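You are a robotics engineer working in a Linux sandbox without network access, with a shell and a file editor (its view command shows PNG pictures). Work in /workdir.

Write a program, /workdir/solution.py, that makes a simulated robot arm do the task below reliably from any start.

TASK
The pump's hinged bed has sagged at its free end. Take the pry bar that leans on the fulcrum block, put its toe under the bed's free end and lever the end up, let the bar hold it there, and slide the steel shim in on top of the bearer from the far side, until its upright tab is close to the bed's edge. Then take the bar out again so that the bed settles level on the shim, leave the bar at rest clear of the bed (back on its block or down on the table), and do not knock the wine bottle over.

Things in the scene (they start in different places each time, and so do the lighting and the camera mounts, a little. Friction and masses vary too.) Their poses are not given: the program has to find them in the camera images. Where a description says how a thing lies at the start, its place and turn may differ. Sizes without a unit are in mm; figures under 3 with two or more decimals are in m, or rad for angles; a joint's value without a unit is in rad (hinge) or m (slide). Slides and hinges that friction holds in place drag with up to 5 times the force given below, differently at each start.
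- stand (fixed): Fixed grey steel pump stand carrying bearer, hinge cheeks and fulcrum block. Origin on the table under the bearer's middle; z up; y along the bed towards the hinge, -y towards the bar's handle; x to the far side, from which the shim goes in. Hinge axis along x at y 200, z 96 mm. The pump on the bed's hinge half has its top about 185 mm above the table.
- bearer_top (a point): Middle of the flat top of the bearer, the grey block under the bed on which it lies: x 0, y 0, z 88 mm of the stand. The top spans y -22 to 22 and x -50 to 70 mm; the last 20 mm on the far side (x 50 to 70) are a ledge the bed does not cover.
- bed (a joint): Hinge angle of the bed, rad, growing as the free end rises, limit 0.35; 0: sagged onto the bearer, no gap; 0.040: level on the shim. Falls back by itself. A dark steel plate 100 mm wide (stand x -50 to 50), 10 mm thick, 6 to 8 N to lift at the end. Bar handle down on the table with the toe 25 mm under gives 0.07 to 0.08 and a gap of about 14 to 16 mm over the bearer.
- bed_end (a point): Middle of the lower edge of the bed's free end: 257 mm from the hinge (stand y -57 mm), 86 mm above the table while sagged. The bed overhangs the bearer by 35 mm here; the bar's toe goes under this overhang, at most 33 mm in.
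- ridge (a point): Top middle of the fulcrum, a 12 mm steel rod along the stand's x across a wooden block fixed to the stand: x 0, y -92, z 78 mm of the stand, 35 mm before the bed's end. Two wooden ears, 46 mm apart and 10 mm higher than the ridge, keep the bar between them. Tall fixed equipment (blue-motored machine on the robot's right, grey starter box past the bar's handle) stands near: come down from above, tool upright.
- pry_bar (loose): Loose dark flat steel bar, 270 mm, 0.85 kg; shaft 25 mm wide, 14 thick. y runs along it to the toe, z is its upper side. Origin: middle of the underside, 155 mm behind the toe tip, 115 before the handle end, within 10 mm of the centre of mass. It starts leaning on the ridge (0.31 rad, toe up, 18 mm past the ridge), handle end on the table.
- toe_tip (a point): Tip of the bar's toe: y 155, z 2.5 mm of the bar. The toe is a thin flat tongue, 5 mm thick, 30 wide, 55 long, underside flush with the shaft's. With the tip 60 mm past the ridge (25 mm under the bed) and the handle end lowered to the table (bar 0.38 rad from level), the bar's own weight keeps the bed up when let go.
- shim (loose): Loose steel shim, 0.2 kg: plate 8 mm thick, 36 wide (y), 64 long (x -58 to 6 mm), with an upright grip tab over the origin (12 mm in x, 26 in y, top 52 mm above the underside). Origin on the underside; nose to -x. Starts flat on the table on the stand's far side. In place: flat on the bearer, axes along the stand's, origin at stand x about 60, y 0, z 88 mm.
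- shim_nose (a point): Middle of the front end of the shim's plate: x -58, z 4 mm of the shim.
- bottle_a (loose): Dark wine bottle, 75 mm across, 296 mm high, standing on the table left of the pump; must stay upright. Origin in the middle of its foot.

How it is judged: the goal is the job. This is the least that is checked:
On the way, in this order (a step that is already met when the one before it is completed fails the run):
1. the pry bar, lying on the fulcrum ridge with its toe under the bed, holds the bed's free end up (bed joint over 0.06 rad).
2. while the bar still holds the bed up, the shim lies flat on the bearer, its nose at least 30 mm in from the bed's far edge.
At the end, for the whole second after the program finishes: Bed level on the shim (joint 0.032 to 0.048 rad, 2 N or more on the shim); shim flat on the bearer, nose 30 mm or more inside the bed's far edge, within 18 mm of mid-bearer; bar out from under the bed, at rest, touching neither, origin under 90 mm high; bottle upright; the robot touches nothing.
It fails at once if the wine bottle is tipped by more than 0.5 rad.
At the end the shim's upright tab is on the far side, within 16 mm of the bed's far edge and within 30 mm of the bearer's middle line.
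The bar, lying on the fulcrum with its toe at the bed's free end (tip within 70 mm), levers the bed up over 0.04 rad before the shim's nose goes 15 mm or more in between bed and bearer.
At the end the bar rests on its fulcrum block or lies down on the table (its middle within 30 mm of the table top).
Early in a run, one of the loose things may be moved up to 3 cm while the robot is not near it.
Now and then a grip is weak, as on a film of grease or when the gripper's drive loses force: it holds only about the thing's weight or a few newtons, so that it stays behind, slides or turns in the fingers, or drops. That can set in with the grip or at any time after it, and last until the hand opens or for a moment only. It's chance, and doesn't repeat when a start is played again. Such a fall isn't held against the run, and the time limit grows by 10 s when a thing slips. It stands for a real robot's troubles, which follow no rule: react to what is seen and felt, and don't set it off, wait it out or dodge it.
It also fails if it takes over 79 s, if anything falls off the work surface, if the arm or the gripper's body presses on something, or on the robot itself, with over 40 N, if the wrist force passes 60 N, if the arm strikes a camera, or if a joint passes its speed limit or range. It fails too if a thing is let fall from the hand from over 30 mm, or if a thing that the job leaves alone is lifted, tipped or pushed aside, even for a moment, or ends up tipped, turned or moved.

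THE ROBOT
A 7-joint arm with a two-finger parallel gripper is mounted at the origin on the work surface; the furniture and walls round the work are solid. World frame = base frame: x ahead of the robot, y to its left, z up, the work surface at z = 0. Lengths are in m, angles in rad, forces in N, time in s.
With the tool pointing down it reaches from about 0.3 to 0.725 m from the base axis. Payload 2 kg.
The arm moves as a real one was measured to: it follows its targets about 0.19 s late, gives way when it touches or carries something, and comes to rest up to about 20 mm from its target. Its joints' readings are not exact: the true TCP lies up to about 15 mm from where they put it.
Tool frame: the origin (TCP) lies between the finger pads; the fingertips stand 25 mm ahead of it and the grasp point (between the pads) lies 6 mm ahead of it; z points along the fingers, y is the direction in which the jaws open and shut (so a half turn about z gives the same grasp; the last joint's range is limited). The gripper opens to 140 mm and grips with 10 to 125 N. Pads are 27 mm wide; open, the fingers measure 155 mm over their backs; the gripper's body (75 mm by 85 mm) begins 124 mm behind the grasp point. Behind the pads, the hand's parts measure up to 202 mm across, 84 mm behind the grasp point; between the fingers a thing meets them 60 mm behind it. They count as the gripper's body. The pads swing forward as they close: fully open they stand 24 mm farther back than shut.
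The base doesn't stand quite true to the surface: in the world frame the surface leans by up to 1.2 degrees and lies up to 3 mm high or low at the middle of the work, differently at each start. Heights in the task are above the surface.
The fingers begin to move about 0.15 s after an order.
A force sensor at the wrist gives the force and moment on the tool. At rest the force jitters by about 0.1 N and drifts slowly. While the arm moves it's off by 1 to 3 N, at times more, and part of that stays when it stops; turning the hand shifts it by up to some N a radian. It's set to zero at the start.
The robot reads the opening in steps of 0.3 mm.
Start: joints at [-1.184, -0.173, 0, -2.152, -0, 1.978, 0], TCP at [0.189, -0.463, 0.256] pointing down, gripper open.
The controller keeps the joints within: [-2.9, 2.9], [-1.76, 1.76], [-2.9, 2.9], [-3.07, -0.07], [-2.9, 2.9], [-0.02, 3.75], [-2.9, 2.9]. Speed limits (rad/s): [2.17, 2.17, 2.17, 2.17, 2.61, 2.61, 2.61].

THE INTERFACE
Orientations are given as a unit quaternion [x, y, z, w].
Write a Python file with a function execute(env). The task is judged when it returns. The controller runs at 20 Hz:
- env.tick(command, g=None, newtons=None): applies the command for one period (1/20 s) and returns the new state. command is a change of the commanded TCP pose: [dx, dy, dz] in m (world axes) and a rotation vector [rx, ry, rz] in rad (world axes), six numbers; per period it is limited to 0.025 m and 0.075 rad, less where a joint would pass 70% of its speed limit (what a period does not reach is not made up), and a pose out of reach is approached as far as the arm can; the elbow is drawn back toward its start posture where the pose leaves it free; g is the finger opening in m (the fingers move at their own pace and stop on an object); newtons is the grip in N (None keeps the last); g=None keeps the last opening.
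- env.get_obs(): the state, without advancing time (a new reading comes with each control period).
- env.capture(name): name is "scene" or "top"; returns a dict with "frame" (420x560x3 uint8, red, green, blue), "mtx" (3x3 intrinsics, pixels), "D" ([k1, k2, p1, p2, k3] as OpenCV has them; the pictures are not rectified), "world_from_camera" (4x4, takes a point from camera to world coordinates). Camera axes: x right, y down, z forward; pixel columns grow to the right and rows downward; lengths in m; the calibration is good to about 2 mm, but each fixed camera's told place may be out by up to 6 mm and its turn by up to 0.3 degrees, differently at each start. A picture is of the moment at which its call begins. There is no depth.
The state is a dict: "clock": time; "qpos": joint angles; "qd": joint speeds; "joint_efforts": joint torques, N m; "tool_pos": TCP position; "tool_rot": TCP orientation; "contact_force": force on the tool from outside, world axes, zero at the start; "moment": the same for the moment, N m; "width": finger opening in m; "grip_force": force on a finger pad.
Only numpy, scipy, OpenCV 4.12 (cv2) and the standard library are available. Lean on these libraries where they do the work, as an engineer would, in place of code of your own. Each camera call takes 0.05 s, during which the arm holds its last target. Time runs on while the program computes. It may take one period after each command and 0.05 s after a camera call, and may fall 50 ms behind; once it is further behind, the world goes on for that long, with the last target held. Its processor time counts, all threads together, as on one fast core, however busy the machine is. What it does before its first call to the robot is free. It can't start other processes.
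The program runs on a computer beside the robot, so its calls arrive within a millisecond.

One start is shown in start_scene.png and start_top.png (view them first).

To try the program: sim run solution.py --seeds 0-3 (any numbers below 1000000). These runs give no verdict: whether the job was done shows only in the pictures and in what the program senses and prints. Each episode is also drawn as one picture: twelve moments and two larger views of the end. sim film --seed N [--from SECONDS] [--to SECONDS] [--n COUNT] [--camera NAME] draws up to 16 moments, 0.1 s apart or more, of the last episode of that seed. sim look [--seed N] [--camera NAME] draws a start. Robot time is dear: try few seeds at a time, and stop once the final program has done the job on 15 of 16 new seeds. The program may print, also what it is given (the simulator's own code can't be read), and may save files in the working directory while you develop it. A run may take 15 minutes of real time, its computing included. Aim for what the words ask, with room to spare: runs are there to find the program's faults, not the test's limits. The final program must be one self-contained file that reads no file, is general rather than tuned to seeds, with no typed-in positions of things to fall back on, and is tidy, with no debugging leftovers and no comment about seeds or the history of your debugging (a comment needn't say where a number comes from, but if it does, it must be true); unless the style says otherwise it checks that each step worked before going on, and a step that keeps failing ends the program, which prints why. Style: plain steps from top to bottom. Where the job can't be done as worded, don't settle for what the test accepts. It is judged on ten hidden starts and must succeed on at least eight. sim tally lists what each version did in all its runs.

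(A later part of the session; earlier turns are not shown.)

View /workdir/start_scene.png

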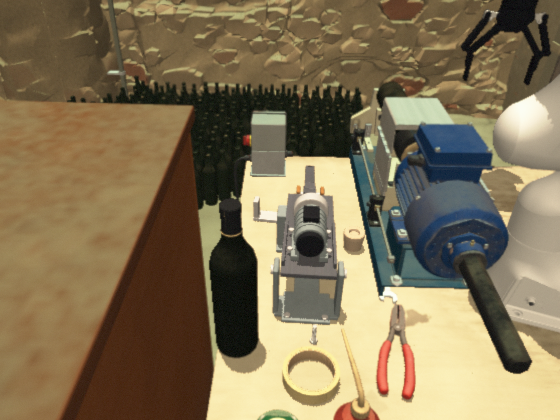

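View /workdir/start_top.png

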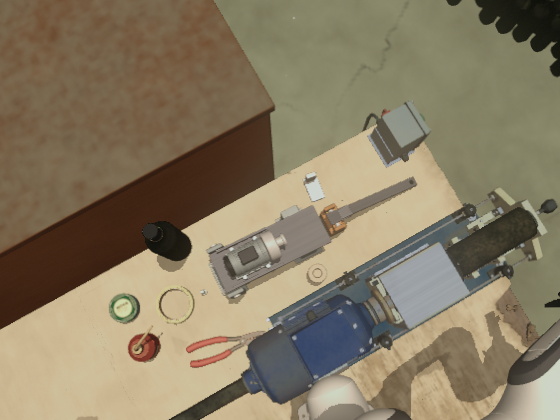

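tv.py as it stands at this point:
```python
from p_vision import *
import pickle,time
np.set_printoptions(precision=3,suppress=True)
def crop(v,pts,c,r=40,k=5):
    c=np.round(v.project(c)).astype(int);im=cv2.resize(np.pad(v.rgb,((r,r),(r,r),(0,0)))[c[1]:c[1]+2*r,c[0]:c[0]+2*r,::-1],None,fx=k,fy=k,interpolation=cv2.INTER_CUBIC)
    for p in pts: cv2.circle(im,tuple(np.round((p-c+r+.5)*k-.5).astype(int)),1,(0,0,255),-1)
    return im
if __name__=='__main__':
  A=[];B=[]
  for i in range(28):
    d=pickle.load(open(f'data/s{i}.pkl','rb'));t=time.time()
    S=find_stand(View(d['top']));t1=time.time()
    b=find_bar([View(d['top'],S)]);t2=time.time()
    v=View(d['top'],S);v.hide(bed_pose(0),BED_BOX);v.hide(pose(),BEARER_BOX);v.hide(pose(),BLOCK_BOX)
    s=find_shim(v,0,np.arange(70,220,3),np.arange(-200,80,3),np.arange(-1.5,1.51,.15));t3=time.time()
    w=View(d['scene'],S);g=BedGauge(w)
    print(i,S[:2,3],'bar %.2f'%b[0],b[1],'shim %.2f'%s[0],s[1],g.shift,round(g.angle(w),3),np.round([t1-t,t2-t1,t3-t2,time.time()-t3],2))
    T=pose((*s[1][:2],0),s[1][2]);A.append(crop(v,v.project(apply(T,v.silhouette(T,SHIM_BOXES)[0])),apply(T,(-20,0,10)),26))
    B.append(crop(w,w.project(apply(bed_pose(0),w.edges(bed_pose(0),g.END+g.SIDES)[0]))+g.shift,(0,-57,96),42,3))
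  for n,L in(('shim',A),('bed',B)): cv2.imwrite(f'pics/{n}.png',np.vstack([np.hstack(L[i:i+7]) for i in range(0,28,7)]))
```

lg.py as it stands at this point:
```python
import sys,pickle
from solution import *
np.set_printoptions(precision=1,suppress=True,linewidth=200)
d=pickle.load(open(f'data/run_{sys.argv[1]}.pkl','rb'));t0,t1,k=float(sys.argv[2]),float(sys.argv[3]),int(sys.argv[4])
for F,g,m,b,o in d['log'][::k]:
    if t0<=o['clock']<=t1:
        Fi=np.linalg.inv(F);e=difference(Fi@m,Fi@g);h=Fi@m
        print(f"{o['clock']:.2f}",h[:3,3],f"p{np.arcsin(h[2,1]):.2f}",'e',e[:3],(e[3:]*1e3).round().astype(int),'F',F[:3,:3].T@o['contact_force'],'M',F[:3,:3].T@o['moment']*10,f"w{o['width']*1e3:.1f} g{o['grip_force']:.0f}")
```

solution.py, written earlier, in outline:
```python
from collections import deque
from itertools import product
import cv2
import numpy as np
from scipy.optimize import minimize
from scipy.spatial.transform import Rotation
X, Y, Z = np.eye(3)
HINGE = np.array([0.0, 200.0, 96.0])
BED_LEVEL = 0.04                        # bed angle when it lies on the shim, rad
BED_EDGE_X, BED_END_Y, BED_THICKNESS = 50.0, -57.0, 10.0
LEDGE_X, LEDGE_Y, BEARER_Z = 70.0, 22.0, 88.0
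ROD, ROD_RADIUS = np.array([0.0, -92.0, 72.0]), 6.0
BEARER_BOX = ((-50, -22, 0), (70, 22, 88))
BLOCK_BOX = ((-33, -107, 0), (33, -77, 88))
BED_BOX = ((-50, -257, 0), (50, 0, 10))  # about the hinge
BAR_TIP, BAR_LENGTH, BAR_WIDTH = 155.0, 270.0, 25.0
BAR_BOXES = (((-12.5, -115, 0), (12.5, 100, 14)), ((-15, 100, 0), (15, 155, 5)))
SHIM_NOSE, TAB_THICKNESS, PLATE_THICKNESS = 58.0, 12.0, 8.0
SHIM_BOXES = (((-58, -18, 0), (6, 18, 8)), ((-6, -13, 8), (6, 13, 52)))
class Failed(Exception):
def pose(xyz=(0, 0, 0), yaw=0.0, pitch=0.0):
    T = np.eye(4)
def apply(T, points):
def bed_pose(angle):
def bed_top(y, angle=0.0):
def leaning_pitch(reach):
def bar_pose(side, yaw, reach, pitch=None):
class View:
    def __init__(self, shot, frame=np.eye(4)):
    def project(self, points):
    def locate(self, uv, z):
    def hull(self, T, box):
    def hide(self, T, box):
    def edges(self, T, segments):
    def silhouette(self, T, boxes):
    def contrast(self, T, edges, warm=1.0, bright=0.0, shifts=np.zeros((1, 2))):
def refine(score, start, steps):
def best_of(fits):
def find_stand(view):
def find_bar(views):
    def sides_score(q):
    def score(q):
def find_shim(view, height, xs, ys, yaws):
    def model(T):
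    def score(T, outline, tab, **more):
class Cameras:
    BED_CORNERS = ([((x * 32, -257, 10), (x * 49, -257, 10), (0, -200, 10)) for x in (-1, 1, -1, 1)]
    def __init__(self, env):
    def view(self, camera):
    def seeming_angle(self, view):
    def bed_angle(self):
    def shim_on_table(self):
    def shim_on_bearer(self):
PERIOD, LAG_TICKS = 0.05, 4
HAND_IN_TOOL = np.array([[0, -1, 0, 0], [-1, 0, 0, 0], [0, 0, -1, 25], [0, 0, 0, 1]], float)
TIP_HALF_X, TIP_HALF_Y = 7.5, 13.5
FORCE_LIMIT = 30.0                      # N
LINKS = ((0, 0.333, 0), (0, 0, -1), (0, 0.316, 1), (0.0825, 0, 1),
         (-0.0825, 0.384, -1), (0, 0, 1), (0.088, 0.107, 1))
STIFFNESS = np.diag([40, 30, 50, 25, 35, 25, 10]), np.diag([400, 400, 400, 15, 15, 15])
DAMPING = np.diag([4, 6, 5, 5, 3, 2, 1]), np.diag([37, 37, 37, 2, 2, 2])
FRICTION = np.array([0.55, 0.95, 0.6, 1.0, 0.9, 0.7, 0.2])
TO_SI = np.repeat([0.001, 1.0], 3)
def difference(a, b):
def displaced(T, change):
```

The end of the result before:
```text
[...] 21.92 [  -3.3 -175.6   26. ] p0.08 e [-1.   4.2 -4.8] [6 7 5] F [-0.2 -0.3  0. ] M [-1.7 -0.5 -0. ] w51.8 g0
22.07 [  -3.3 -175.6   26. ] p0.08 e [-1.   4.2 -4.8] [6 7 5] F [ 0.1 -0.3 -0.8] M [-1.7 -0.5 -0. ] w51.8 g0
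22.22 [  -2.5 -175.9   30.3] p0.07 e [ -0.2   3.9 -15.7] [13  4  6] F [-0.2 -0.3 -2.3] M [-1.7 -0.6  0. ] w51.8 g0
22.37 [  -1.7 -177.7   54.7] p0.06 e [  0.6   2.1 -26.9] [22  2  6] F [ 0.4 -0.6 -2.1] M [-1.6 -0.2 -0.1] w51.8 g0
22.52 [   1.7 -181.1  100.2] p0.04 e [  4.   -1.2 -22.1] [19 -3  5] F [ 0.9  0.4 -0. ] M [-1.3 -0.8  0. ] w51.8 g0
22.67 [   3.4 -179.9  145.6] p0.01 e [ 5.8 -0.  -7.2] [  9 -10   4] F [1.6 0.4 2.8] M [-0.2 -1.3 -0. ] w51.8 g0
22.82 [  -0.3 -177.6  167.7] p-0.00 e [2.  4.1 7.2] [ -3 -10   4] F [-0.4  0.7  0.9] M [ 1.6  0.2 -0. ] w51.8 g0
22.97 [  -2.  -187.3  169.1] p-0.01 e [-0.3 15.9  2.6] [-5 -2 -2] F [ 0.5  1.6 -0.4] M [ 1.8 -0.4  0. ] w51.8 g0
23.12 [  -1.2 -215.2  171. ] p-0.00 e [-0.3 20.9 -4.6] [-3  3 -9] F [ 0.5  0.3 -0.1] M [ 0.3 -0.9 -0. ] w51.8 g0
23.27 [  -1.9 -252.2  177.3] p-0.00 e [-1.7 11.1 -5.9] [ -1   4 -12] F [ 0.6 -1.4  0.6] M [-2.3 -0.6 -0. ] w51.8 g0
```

```bash
cd /workdir; cat > faults.json <<'E'
{"d64fa8":"w>18 and z>76","97ddf8":"w>18 and y>-207 and z>70","ff53bc":"w<15 and z>120","25d383":"w<15 and x<100 and z>110","c959fc":"t>35 and w>18 and y<-205","804ae9":"w<15 and y>-12 and z>110"}
E
sim run dev.py --seeds 1-6
```

```text
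seed 1: ran (56.41 s, 1.31 s of it while the program computed)
  peaks (forces smoothed over 0.04 s; joint_speed as a share of its limit): {'wrist_N': 8.91, 'joint_speed': 0.6}
  printed:
      bar 1.99 [-1.99  -0.008 22.963]
      FAULT 16.625 [   1.819 -225.369   77.622]
      ridge [0.503 0.115 0.702] [   5.084 -229.829   86.079]
    the bar slipped out of the fingers
    bed levered to 0.006 rad
      bar 1.97 [ 2.398 -0.015 18.222]
      ridge [ 0.304  3.052 -4.138] [   1.755 -230.97    82.334]
    bed levered to 0.068 rad
      on table 1.01 [ 128.538 -131.051    0.023]
      plate [ 129.66  -131.921    4.856]
      ledge [113.682  -0.023 117.814] [113.682  -0.023 117.814]
      in [ 59.656  -0.082 119.517] [ 1.297 -0.524 -4.801]
      bar 1.65 [ 0.24   0.001 64.585]
      on table 0.39 [139.706 -86.492  -1.503]
      on bearer 0.42 [60.197 -2.495 -0.005]
    shim is in
      ridge [-0.521 -0.141 -4.632] [   1.816 -186.838   63.234]
      bar 0.69 [ 1.572 -0.008 19.484]
    bar is out
    done: the bed rests on the shim at 0.043 rad
    key d64fa8
seed 2: ran (46.03 s, 1.38 s of it while the program computed)
  peaks (forces smoothed over 0.04 s; joint_speed as a share of its limit): {'wrist_N': 8.72, 'joint_speed': 0.58}
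  printed:
      bar 2.35 [ 3.147 -0.015 17.073]
      ridge [ 0.904  1.526 -5.187] [   1.955 -233.031   82.118]
      FAULT 18.5333 [  -0.702 -203.99    80.239]
    bed levered to 0.071 rad
      on table 0.94 [122.954 -85.909  -0.198]
      plate [124.673 -86.294   7.349]
      ledge [112.905   0.915 119.293] [112.905   0.915 119.293]
      in [ 59.296  -0.21  120.632] [ 1.102 -0.383 -3.904]
      bar 2.06 [-0.487  0.004 62.229]
      on table 0.4 [125.853  -0.791  -1.329]
      on bearer 0.43 [59.418 -2.005 -0.058]
    shim is in
      ridge [-0.997  0.246 -5.233] [   2.461 -188.602   62.036]
      bar 0.82 [ 1.596 -0.01  15.202]
    bar is out
    done: the bed rests on the shim at 0.038 rad
    key 97ddf8
seed 3: ran (33.67 s, 1.18 s of it while the program computed)
  peaks (forces smoothed over 0.04 s; joint_speed as a share of its limit): {'wrist_N': 9.32, 'joint_speed': 0.37}
  printed:
      bar 2.62 [-0.695 -0.007 20.888]
      ridge [ 0.047  1.641 -4.44 ] [   1.735 -229.382   82.487]
    bed levered to 0.083 rad
      on table 0.96 [ 138.037 -128.791    0.018]
      plate [ 139.471 -129.874   10.831]
      FAULT 28.35 [ 140.601 -130.222  122.469]
    the shim was missed, slipped or caught on something
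      bar 1.72 [ 1.657 -0.005 64.667]
      on table 0.4 [154.213  -6.259  -1.45 ]
      on bearer 0.17 [56.797 -2.158 -0.01 ]
    stopped: the shim lies flat neither on the table nor on the bearer
    key ff53bc
seed 4: ran (47.7 s, 1.75 s of it while the program computed)
  peaks (forces smoothed over 0.04 s; joint_speed as a share of its limit): {'wrist_N': 8.08, 'joint_speed': 0.38}
  printed:
      bar 1.83 [ 1.882 -0.013 20.979]
      ridge [-0.104  2.914 -5.021] [   1.875 -227.799   81.947]
    bed levered to 0.081 rad
      on table 1.01 [139.859 -94.897  -0.017]
      plate [140.907 -95.953   6.027]
      ledge [113.589   0.067 118.315] [113.589   0.067 118.315]
      FAULT 31.6333 [ 98.561  -0.698 118.894]
      in [ 63.372  -0.369 123.391] [ 3.057 -0.254  1.99 ]
      bar 1.47 [-0.447 -0.    65.571]
      on table 0.41 [190.285  -1.819   1.498]
      on bearer 0.5 [63.555 -0.855  0.029]
    shim is in
      ridge [-0.298  0.911 -4.585] [   1.512 -185.051   62.217]
      bar 0.81 [ 0.769 -0.008 19.772]
    bar is out
    done: the bed rests on the shim at 0.044 rad
    key 25d383
seed 5: ran (45.46 s, 1.56 s of it while the program computed)
  peaks (forces smoothed over 0.04 s; joint_speed as a share of its limit): {'wrist_N': 10.12, 'joint_speed': 0.52}
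  printed:
      bar 2.07 [-0.943 -0.004 24.023]
      ridge [ 1.071  3.344 -5.245] [   2.118 -224.628   81.254]
    bed levered to 0.071 rad
      on table 0.97 [123.093 -71.697  -0.207]
      plate [124.829 -72.656   7.001]
      ledge [112.735  -0.064 119.501] [112.735  -0.064 119.501]
      in [ 59.51   -0.08  120.921] [ 0.694 -0.462 -3.485]
      bar 1.62 [ 0.855 -0.008 65.055]
      on table 0.45 [144.014 -77.233  -1.474]
      on bearer 0.47 [58.495 -0.752  0.079]
    shim is in
      ridge [ 1.145  1.33  -6.068] [   2.787 -185.795   63.038]
      ridge [-0.444  2.903 -1.663] [   2.699 -185.884   62.563]
      FAULT 41.7083 [   1.721 -207.001   61.79 ]
      bar 0.65 [ 1.444 -0.011 23.524]
    bar is out
    done: the bed rests on the shim at 0.041 rad
    key c959fc
seed 6: ran (36.74 s, 1.79 s of it while the program computed)
  peaks (forces smoothed over 0.04 s; joint_speed as a share of its limit): {'wrist_N': 8.52, 'joint_speed': 0.38}
  printed:
      bar 1.79 [ 3.011 -0.006 21.872]
      ridge [ 0.025  2.28  -5.109] [   1.975 -227.113   81.831]
    bed levered to 0.077 rad
      on table 1.06 [ 134.15  -124.243    0.228]
      plate [ 135.336 -125.393    5.584]
      FAULT 30.0167 [119.83   -4.257 138.549]
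      ledge None [112.262   0.664 115.301]
      in [112.704   0.006 116.804] [ 0.84  -0.43   1.125]
    the shim was missed, slipped or caught on something
      bar 1.47 [ 0.937 -0.001 63.367]
      on table 0.45 [107.608 -26.27    1.464]
      on bearer 0.32 [ 79.956 -29.03   -0.263]
    stopped: the shim lies flat neither on the table nor on the bearer
    key 804ae9
seed 1 drawn, picture: /workdir/pics/film_53_1.png
seed 2 drawn, picture: /workdir/pics/film_53_2.png
seed 3 drawn, picture: /workdir/pics/film_53_3.png
seed 4 drawn, picture: /workdir/pics/film_53_4.png
seed 5 drawn, picture: /workdir/pics/film_53_5.png
seed 6 drawn, picture: /workdir/pics/film_53_6.png
6 run
```

```bash
cd /workdir; python3 - <<'E'
import pickle
from solution import *
from tv import crop
A=[];B=[]
for k in "ff53bc 804ae9".split():
    d=pickle.load(open(f'data/run_{k}.pkl','rb'));S=find_stand(View(d['shots'][0][2]))
    A.append(crop(View(d['shots'][-1][2],S),[],(110,-60,20),70,6))
cv2.imwrite('pics/chk.png',np.hstack(A))
E
sim film --seed 3 --from 28.2 --to 29.8 --n 12; python3 lg.py 804ae9 29.5 34.5 3;  python3 lg.py d64fa8 16.5 20 2
```

View /workdir/pics/chk.png

```text
picture: /workdir/pics/part_0_3.png
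29.62 [ 127.  -102.1  139.8] p0.00 e [ -1.9 -13.4   2.8] [ 0  3 -2] F [-0.5 -1.6 -2.9] M [-1.8 -0.8  0. ] w9.4 g51
29.77 [124.6 -69.8 133.5] p0.01 e [  0.3 -13.2  -3.5] [ 5 10  0] F [-0.7 -0.  -2.8] M [-0.2 -1.4 -0. ] w9.4 g51
29.92 [123.2 -32.9 134.4] p0.00 e [ 3.4 -7.  -2.6] [4 8 3] F [-0.2  2.1 -1.8] M [ 1.8 -1.4 -0. ] w9.4 g51
30.07 [119.8  -4.3 138.5] p0.00 e [3.1 0.5 1.5] [2 2 5] F [-0.6  2.5 -2.3] M [ 3.1 -1.1 -0.1] w9.4 g51
30.22 [115.7   5.4 140.1] p-0.00 e [0.2 5.4 4.5] [-1 -2  5] F [-0.7  1.   0.7] M [ 0.9 -0.5 -0. ] w15.9 g0
30.37 [114.1   1.2 134.7] p-0.00 e [1.1 1.2 6.7] [-2 -7 -3] F [-0.5 -0.6  0.2] M [-0.5 -0.5  0.1] w16.5 g0
30.52 [112.4  -1.4 131.2] p-0.00 e [-0.6 -1.4  3.2] [-1 -1 -8] F [-0.1  0.7  0.3] M [ 0.5 -0.8 -0.1] w16.5 g0
30.67 [113.2  -1.5 129.6] p-0.00 e [ 0.2 -1.5  1.6] [-1 -2 -8] F [-0.3  0.5 -0.1] M [ 0.3 -0.6 -0. ] w0.0 g0
30.82 [113.2  -1.4 129.3] p-0.00 e [ 0.2 -1.4  1.3] [-1 -2 -8] F [-0.2  0.1  0.3] M [ 0.1 -0.9 -0.1] w0.0 g0
30.97 [113.1  -0.7 128.3] p-0.00 e [ 0.1 -0.7  1.8] [-1 -2 -7] F [-0.5  0.3  0.3] M [ 0.3 -0.6 -0. ] w0.0 g0
31.12 [112.3   0.3 125.6] p-0.00 e [-0.7  0.3  1.4] [-1 -2 -5] F [-0.4  0.4  0.1] M [ 0.3 -0.7 -0. ] w0.0 g0
31.27 [112.7   0.4 123.3] p-0.00 e [-0.3  0.4  1.4] [ 0 -1 -4] F [-0.3  0.3  0.2] M [ 0.2 -0.7 -0. ] w0.0 g0
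31.42 [113.3   0.1 120.8] p0.00 e [0.3 0.1 1.2] [ 0 -1 -3] F [-0.3  0.4 -0. ] M [ 0.1 -0.8 -0. ] w0.0 g0
31.57 [113.   -0.  117.8] p0.00 e [ 0.  -0.   0.6] [ 0 -1 -3] F [-0.8  0.3 -0.1] M [ 0.1 -0.6 -0. ] w0.0 g0
31.72 [112.3   0.5 115.5] p0.00 e [-0.7  0.5  0.5] [ 1  0 -3] F [-0.5  0.3 -0.7] M [ 0.3 -0.4  0. ] w0.0 g0
31.87 [112.3   0.7 115.3] p0.00 e [-0.7  0.7  0.3] [ 1  1 -2] F [-0.6  0.4 -0.5] M [ 0.2 -0.6  0. ] w0.0 g0
32.02 [112.2   0.4 115.3] p0.00 e [-0.8  0.4  0.3] [ 0  1 -1] F [-0.6  0.8 -0.2] M [ 0.2 -0.5 -0.1] w0.0 g0
32.17 [112.7   0.  116.8] p0.00 e [ 0.4 -0.1  0.7] [0 0 0] F [-0.9  0.4  0.4] M [ 0.4 -0.3 -0. ] w0.0 g0
32.32 [112.9  -0.1 116.9] p0.00 e [ 0.6 -0.2  0.9] [ 0 -1  0] F [-0.6  0.2  0.4] M [ 0.2 -0.7 -0.1] w10.0 g0
32.47 [112.    0.2 116.2] p0.00 e [-0.3  0.   0.1] [0 1 0] F [-0.5  0.5  0.3] M [ 0.4 -0.6 -0.1] w37.9 g0
32.62 [111.8   0.2 116. ] p0.00 e [-0.5  0.1 -0.1] [0 1 0] F [-0.3  0.7  0.3] M [ 0.3 -0.8 -0.1] w37.9 g0
32.77 [111.8   0.1 116.3] p0.00 e [-0.4 -0.  -1.7] [0 2 0] F [-0.3  0.4 -1.1] M [ 0.3 -0.6 -0.1] w37.9 g0
32.92 [112.5  -0.2 124.6] p0.00 e [  0.3  -0.3 -13.4] [0 5 0] F [ 0.3  0.7 -1.8] M [-0. -1.  0.] w37.9 g0
33.07 [114.3  -1.  146.7] p-0.00 e [  2.   -1.1 -11.4] [-1  3  0] F [ 1.  -0.2  1.6] M [ 0.  -2.2 -0. ] w37.9 g0
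33.22 [110.9  -1.7 164.3] p-0.00 e [ 4.1 -0.8  1.4] [-4 -3  1] F [-0.   0.3  0.9] M [ 0.3 -1.5  0.1] w37.9 g0
33.37 [ 96.6  -4.  172.5] p-0.00 e [6.2 0.  0.5] [-3  0  1] F [-1.1 -0.3  0.4] M [0.  0.1 0. ] w37.9 g0
33.57 [ 86.1  -6.1 176.5] p-0.00 e [ 1.1 -1.1  1.5] [-3 -2 -1] F [-0.4  0.6  0.4] M [ 0.4 -0.5 -0. ] w37.9 g0
33.72 [ 82.3  -5.3 175.2] p-0.00 e [-2.7 -0.3  0.2] [-2  2 -1] F [-0.2  1.1  0.7] M [ 1.1 -1.5 -0. ] w37.9 g0
33.87 [ 81.3  -9.4 175. ] p-0.00 e [ 0.6  9.1 -0.5] [-1  2  4] F [0.8 1.7 0.3] M [ 2.4 -1.4 -0.1] w37.9 g0
34.02 [ 75.1 -31.5 175.2] p-0.00 e [ 5.6 21.9 -1.6] [0 1 6] F [0.4 2.3 0. ] M [ 2.1 -1.5  0. ] w37.9 g0
34.17 [ 60.1 -77.8 177. ] p-0.00 e [ 6.1 24.  -1.6] [-2 -1  2] F [-0.9  0.9 -0.2] M [ 0.6 -0.5 -0. ] w37.9 g0
34.32 [  42.3 -135.3  182.5] p-0.00 e [ 5.6 20.2  1.9] [-2 -5 -3] F [-0.7 -0.2 -0.7] M [-0.5 -0.4 -0. ] w37.9 g0
34.47 [  23.7 -191.6  185. ] p-0.00 e [ 3.4 15.   2.4] [-3 -1 -5] F [-0.1 -0.2 -0.1] M [-1.  -0.  -0.2] w37.9 g0
16.57 [   1.9 -226.7   74.1] p-0.36 e [ 2.3  2.3 -1.2] [18 -5  4] F [ 0.8  0.2 -6. ] M [14.9 -1.3 -0.1] w21.4 g89
16.68 [   1.8 -225.4   77.6] p-0.38 e [ 2.   3.5 -0.9] [16 -4  2] F [ 0.2  0.5 -5.8] M [16.7 -1.7 -0.3] w21.4 g89
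16.77 [   1.6 -225.1   80.4] p-0.40 e [ 1.6  3.7 -0.2] [11 -2  0] F [-0.6  2.6 -4.9] M [24.5  1.9 -0.7] w21.4 g89
16.88 [   2.  -226.    81.7] p-0.42 e [2.  2.7 0.4] [ 3 -3  1] F [ 0.2  0.9 -0.2] M [ 9.  -0.5 -0.2] w28.5 g0
16.98 [   5.1 -229.8   86.1] p-0.43 e [ 5.1 -1.1  4.8] [-10  -8   5] F [0.5 0.4 1. ] M [ 8.4 -1.   0.1] w28.5 g0
17.07 [   7.1 -231.2   89. ] p-0.43 e [ 7.1 -2.4  7.7] [-14 -13   5] F [0.4 0.6 0.5] M [ 9.  -0.6 -0. ] w28.5 g0
17.18 [   7.1 -231.1   90. ] p-0.43 e [ 7.1 -3.4  8.7] [-14 -14   3] F [1.  0.8 0.5] M [ 8.8 -0.8  0.1] w18.5 g0
17.27 [   5.1 -230.5   89.4] p-0.43 e [0. 0. 0.] [0 0 0] F [0.2 0.3 0.7] M [ 8.6 -0.5 -0.2] w0.3 g0
17.38 [   3.2 -228.3   88.5] p-0.43 e [-1.8  2.2 -0.9] [ 2  3 -1] F [0.6 1.  0.4] M [ 9.6 -1.1  0.1] w0.0 g0
17.48 [   4.3 -228.4   89.7] p-0.43 e [-0.8  2.1  0.3] [1 1 0] F [0.5 0.5 0.7] M [ 8.8 -0.5 -0.2] w10.0 g0
17.57 [   3.7 -228.1   88.2] p-0.43 e [-1.4  2.4 -1.2] [ 2  4 -1] F [0.3 0.9 0.3] M [ 9.1 -0.6 -0.2] w35.0 g0
17.68 [   2.9 -227.6   86.2] p-0.43 e [-2.1  2.9 -3.2] [4 7 0] F [0.2 0.9 0.1] M [ 9.4 -0.7 -0.1] w51.8 g0
17.77 [   2.8 -227.6   85.7] p-0.43 e [-2.3  2.9 -3.7] [ 5  7 -1] F [0.5 1.1 0.5] M [ 9.1 -0.8 -0.1] w51.8 g0
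17.88 [   3.3 -228.1   86.3] p-0.43 e [-1.8  2.4 -3.2] [ 4  6 -1] F [0.6 1.1 0.2] M [ 9.3 -0.7 -0. ] w51.8 g0
17.98 [   3.8 -228.4   87.4] p-0.42 e [-1.2  2.1 -5.9] [-11   2  -9] F [ 0.3  2.  -0.8] M [10.1 -0.9 -0.2] w51.8 g0
18.07 [   3.6 -227.9   91.7] p-0.38 e [ -1.5   2.6 -11.7] [-35   2 -18] F [ 1.2  2.2 -0.3] M [ 9.1 -0.9 -0.2] w51.8 g0
18.18 [   2.7 -229.4  102.7] p-0.32 e [ -2.4   1.1 -14.5] [-58   6 -23] F [ 0.8  0.9 -0.3] M [ 6.8 -1.  -0. ] w51.8 g0
18.27 [   1.6 -232.4  119.8] p-0.24 e [ -3.5  -1.9 -12.4] [-71   8 -24] F [1.8 0.2 0.3] M [ 3.8 -1.3  0. ] w51.8 g0
18.38 [   0.6 -234.6  139.8] p-0.15 e [-4.5 -4.1 -6.2] [-68   5 -21] F [ 0.3 -0.9  1.8] M [ 1.7 -0.2 -0.1] w51.8 g0
18.48 [   0.9 -235.2  157.5] p-0.07 e [-4.2 -4.7  1.4] [-49  -4 -15] F [ 0.  -1.1  2.5] M [-0.2 -0.2 -0. ] w51.8 g0
18.57 [   2.9 -235.9  167.2] p-0.02 e [-2.1 -5.4  7.2] [-19 -11  -6] F [ 0.1 -0.6  0.7] M [-0.7 -0.2  0.1] w51.8 g0
18.68 [   5.  -236.6  168.4] p0.01 e [ 0.6 -1.1  5.3] [  6 -11   3] F [ 0.4 -0.1 -0.4] M [ 0.  -0.1  0.2] w51.8 g0
18.77 [   6.3 -240.2  168.2] p0.01 e [ 3.4  6.8 -2.3] [14 -3 10] F [ 0.8  1.3 -0.8] M [ 0.5 -0.9  0.1] w51.8 g0
18.88 [   7.3 -248.4  171. ] p0.01 e [ 6.  11.4 -7.5] [15  1 13] F [ 1.   0.2 -0. ] M [-0.3 -1.3  0.1] w51.8 g0
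18.98 [   6.2 -259.5  177. ] p0.01 e [ 6.   9.1 -7.2] [11  2 11] F [ 0.8 -0.   1. ] M [-0.9 -0.3  0. ] w51.8 g0
19.12 [   3.  -268.7  182.6] p0.00 e [ 3.   1.3 -2.4] [ 4 -3 -2] F [-0.5 -0.5 -0.1] M [-1.   0.1  0.1] w51.8 g0
19.23 [  -0.7 -272.7  185.7] p0.00 e [-0.7 -2.7  0.7] [ 1 -5 -7] F [-0.  -0.2  0. ] M [-0.3  0.5  0.1] w51.8 g0
19.32 [  -0.8 -271.2  186. ] p0.00 e [-1.3 -2.8  1. ] [ 3 -3 -4] F [ 0.  -1.5  0.2] M [-1.7 -0.1  0. ] w51.8 g0
19.43 [   1.4 -265.   184.9] p0.01 e [-3.  -8.4  0.4] [ 5 -1  6] F [ 0.2 -1.9  0.2] M [-2.4  0.2  0.1] w51.8 g0
19.52 [   6.  -250.7  183.1] p0.01 e [ -5.2 -15.5  -0.6] [ 8  1 12] F [-0.6 -2.3 -0.6] M [-2.5  0.2  0. ] w51.8 g0
19.62 [  14.3 -226.9  181.8] p0.01 e [ -6.  -20.3  -0.8] [10  2 13] F [-0.5 -1.1 -0.1] M [-2.  -0.1  0. ] w51.8 g0
19.73 [  25.9 -194.3  181.3] p0.01 e [ -5.1 -21.   -0.1] [ 9  3 13] F [ 0.3 -0.5 -0. ] M [-1.  -0.7  0.1] w51.8 g0
19.82 [  38.9 -155.9  181.3] p0.01 e [ -3.6 -18.4   1.3] [ 5  3 14] F [ 1.3 -0.9  0.4] M [ 0.3 -1.   0.1] w51.8 g0
19.93 [  51.2 -116.5  181.2] p0.00 e [ -2.7 -14.8   2.5] [ 0  2 14] F [ 0.4  0.7 -0.6] M [ 0.9 -1.2  0.1] w51.8 g0
```

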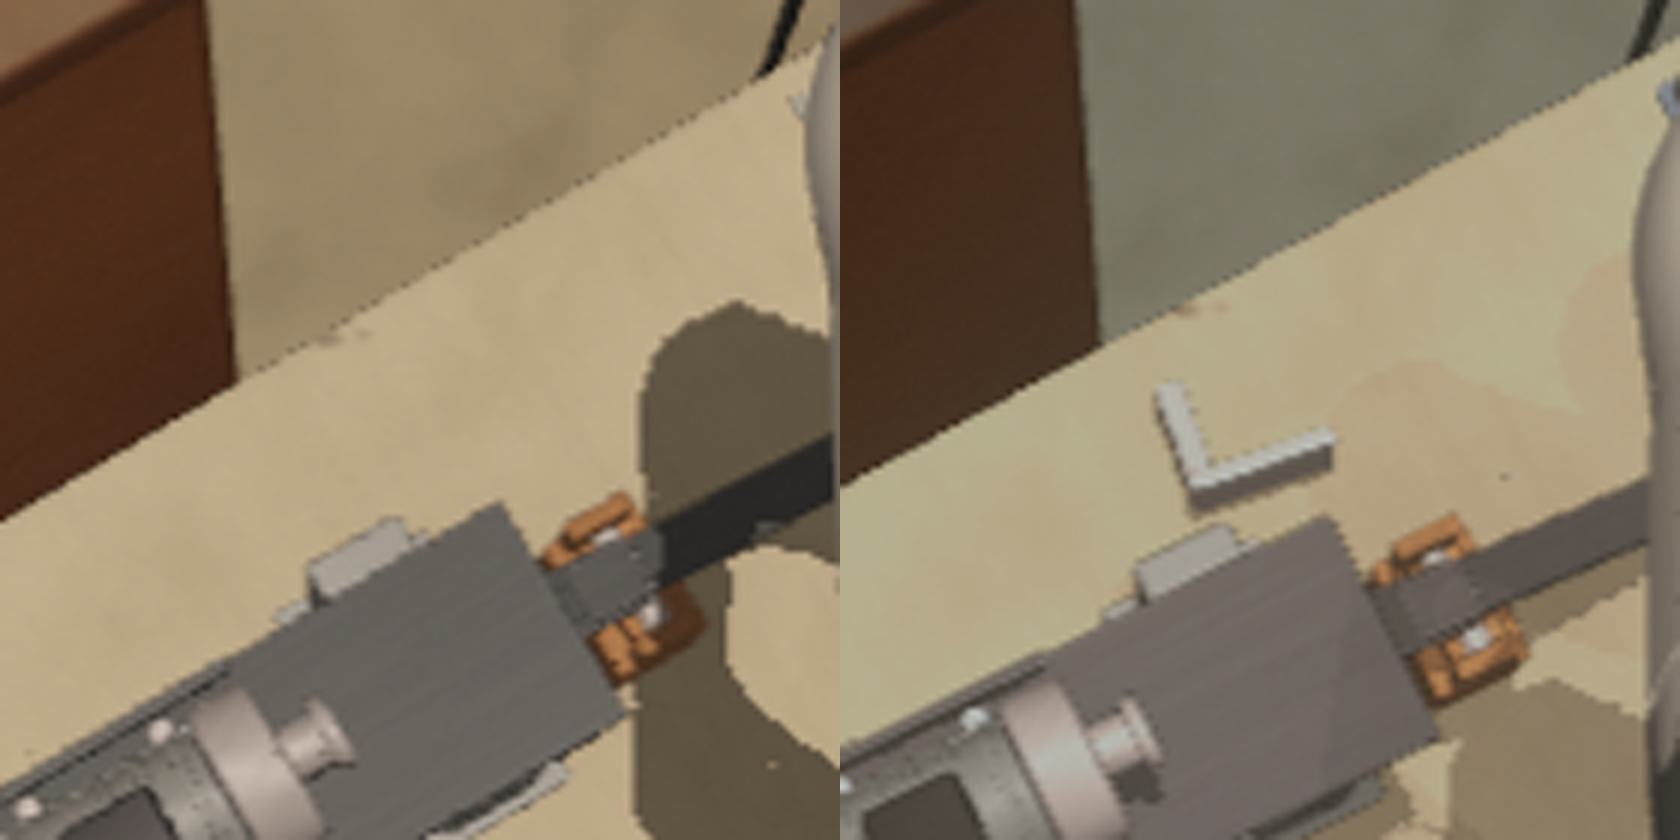

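View /workdir/pics/part_0_3.png

View /workdir/pics/film_53_3.png

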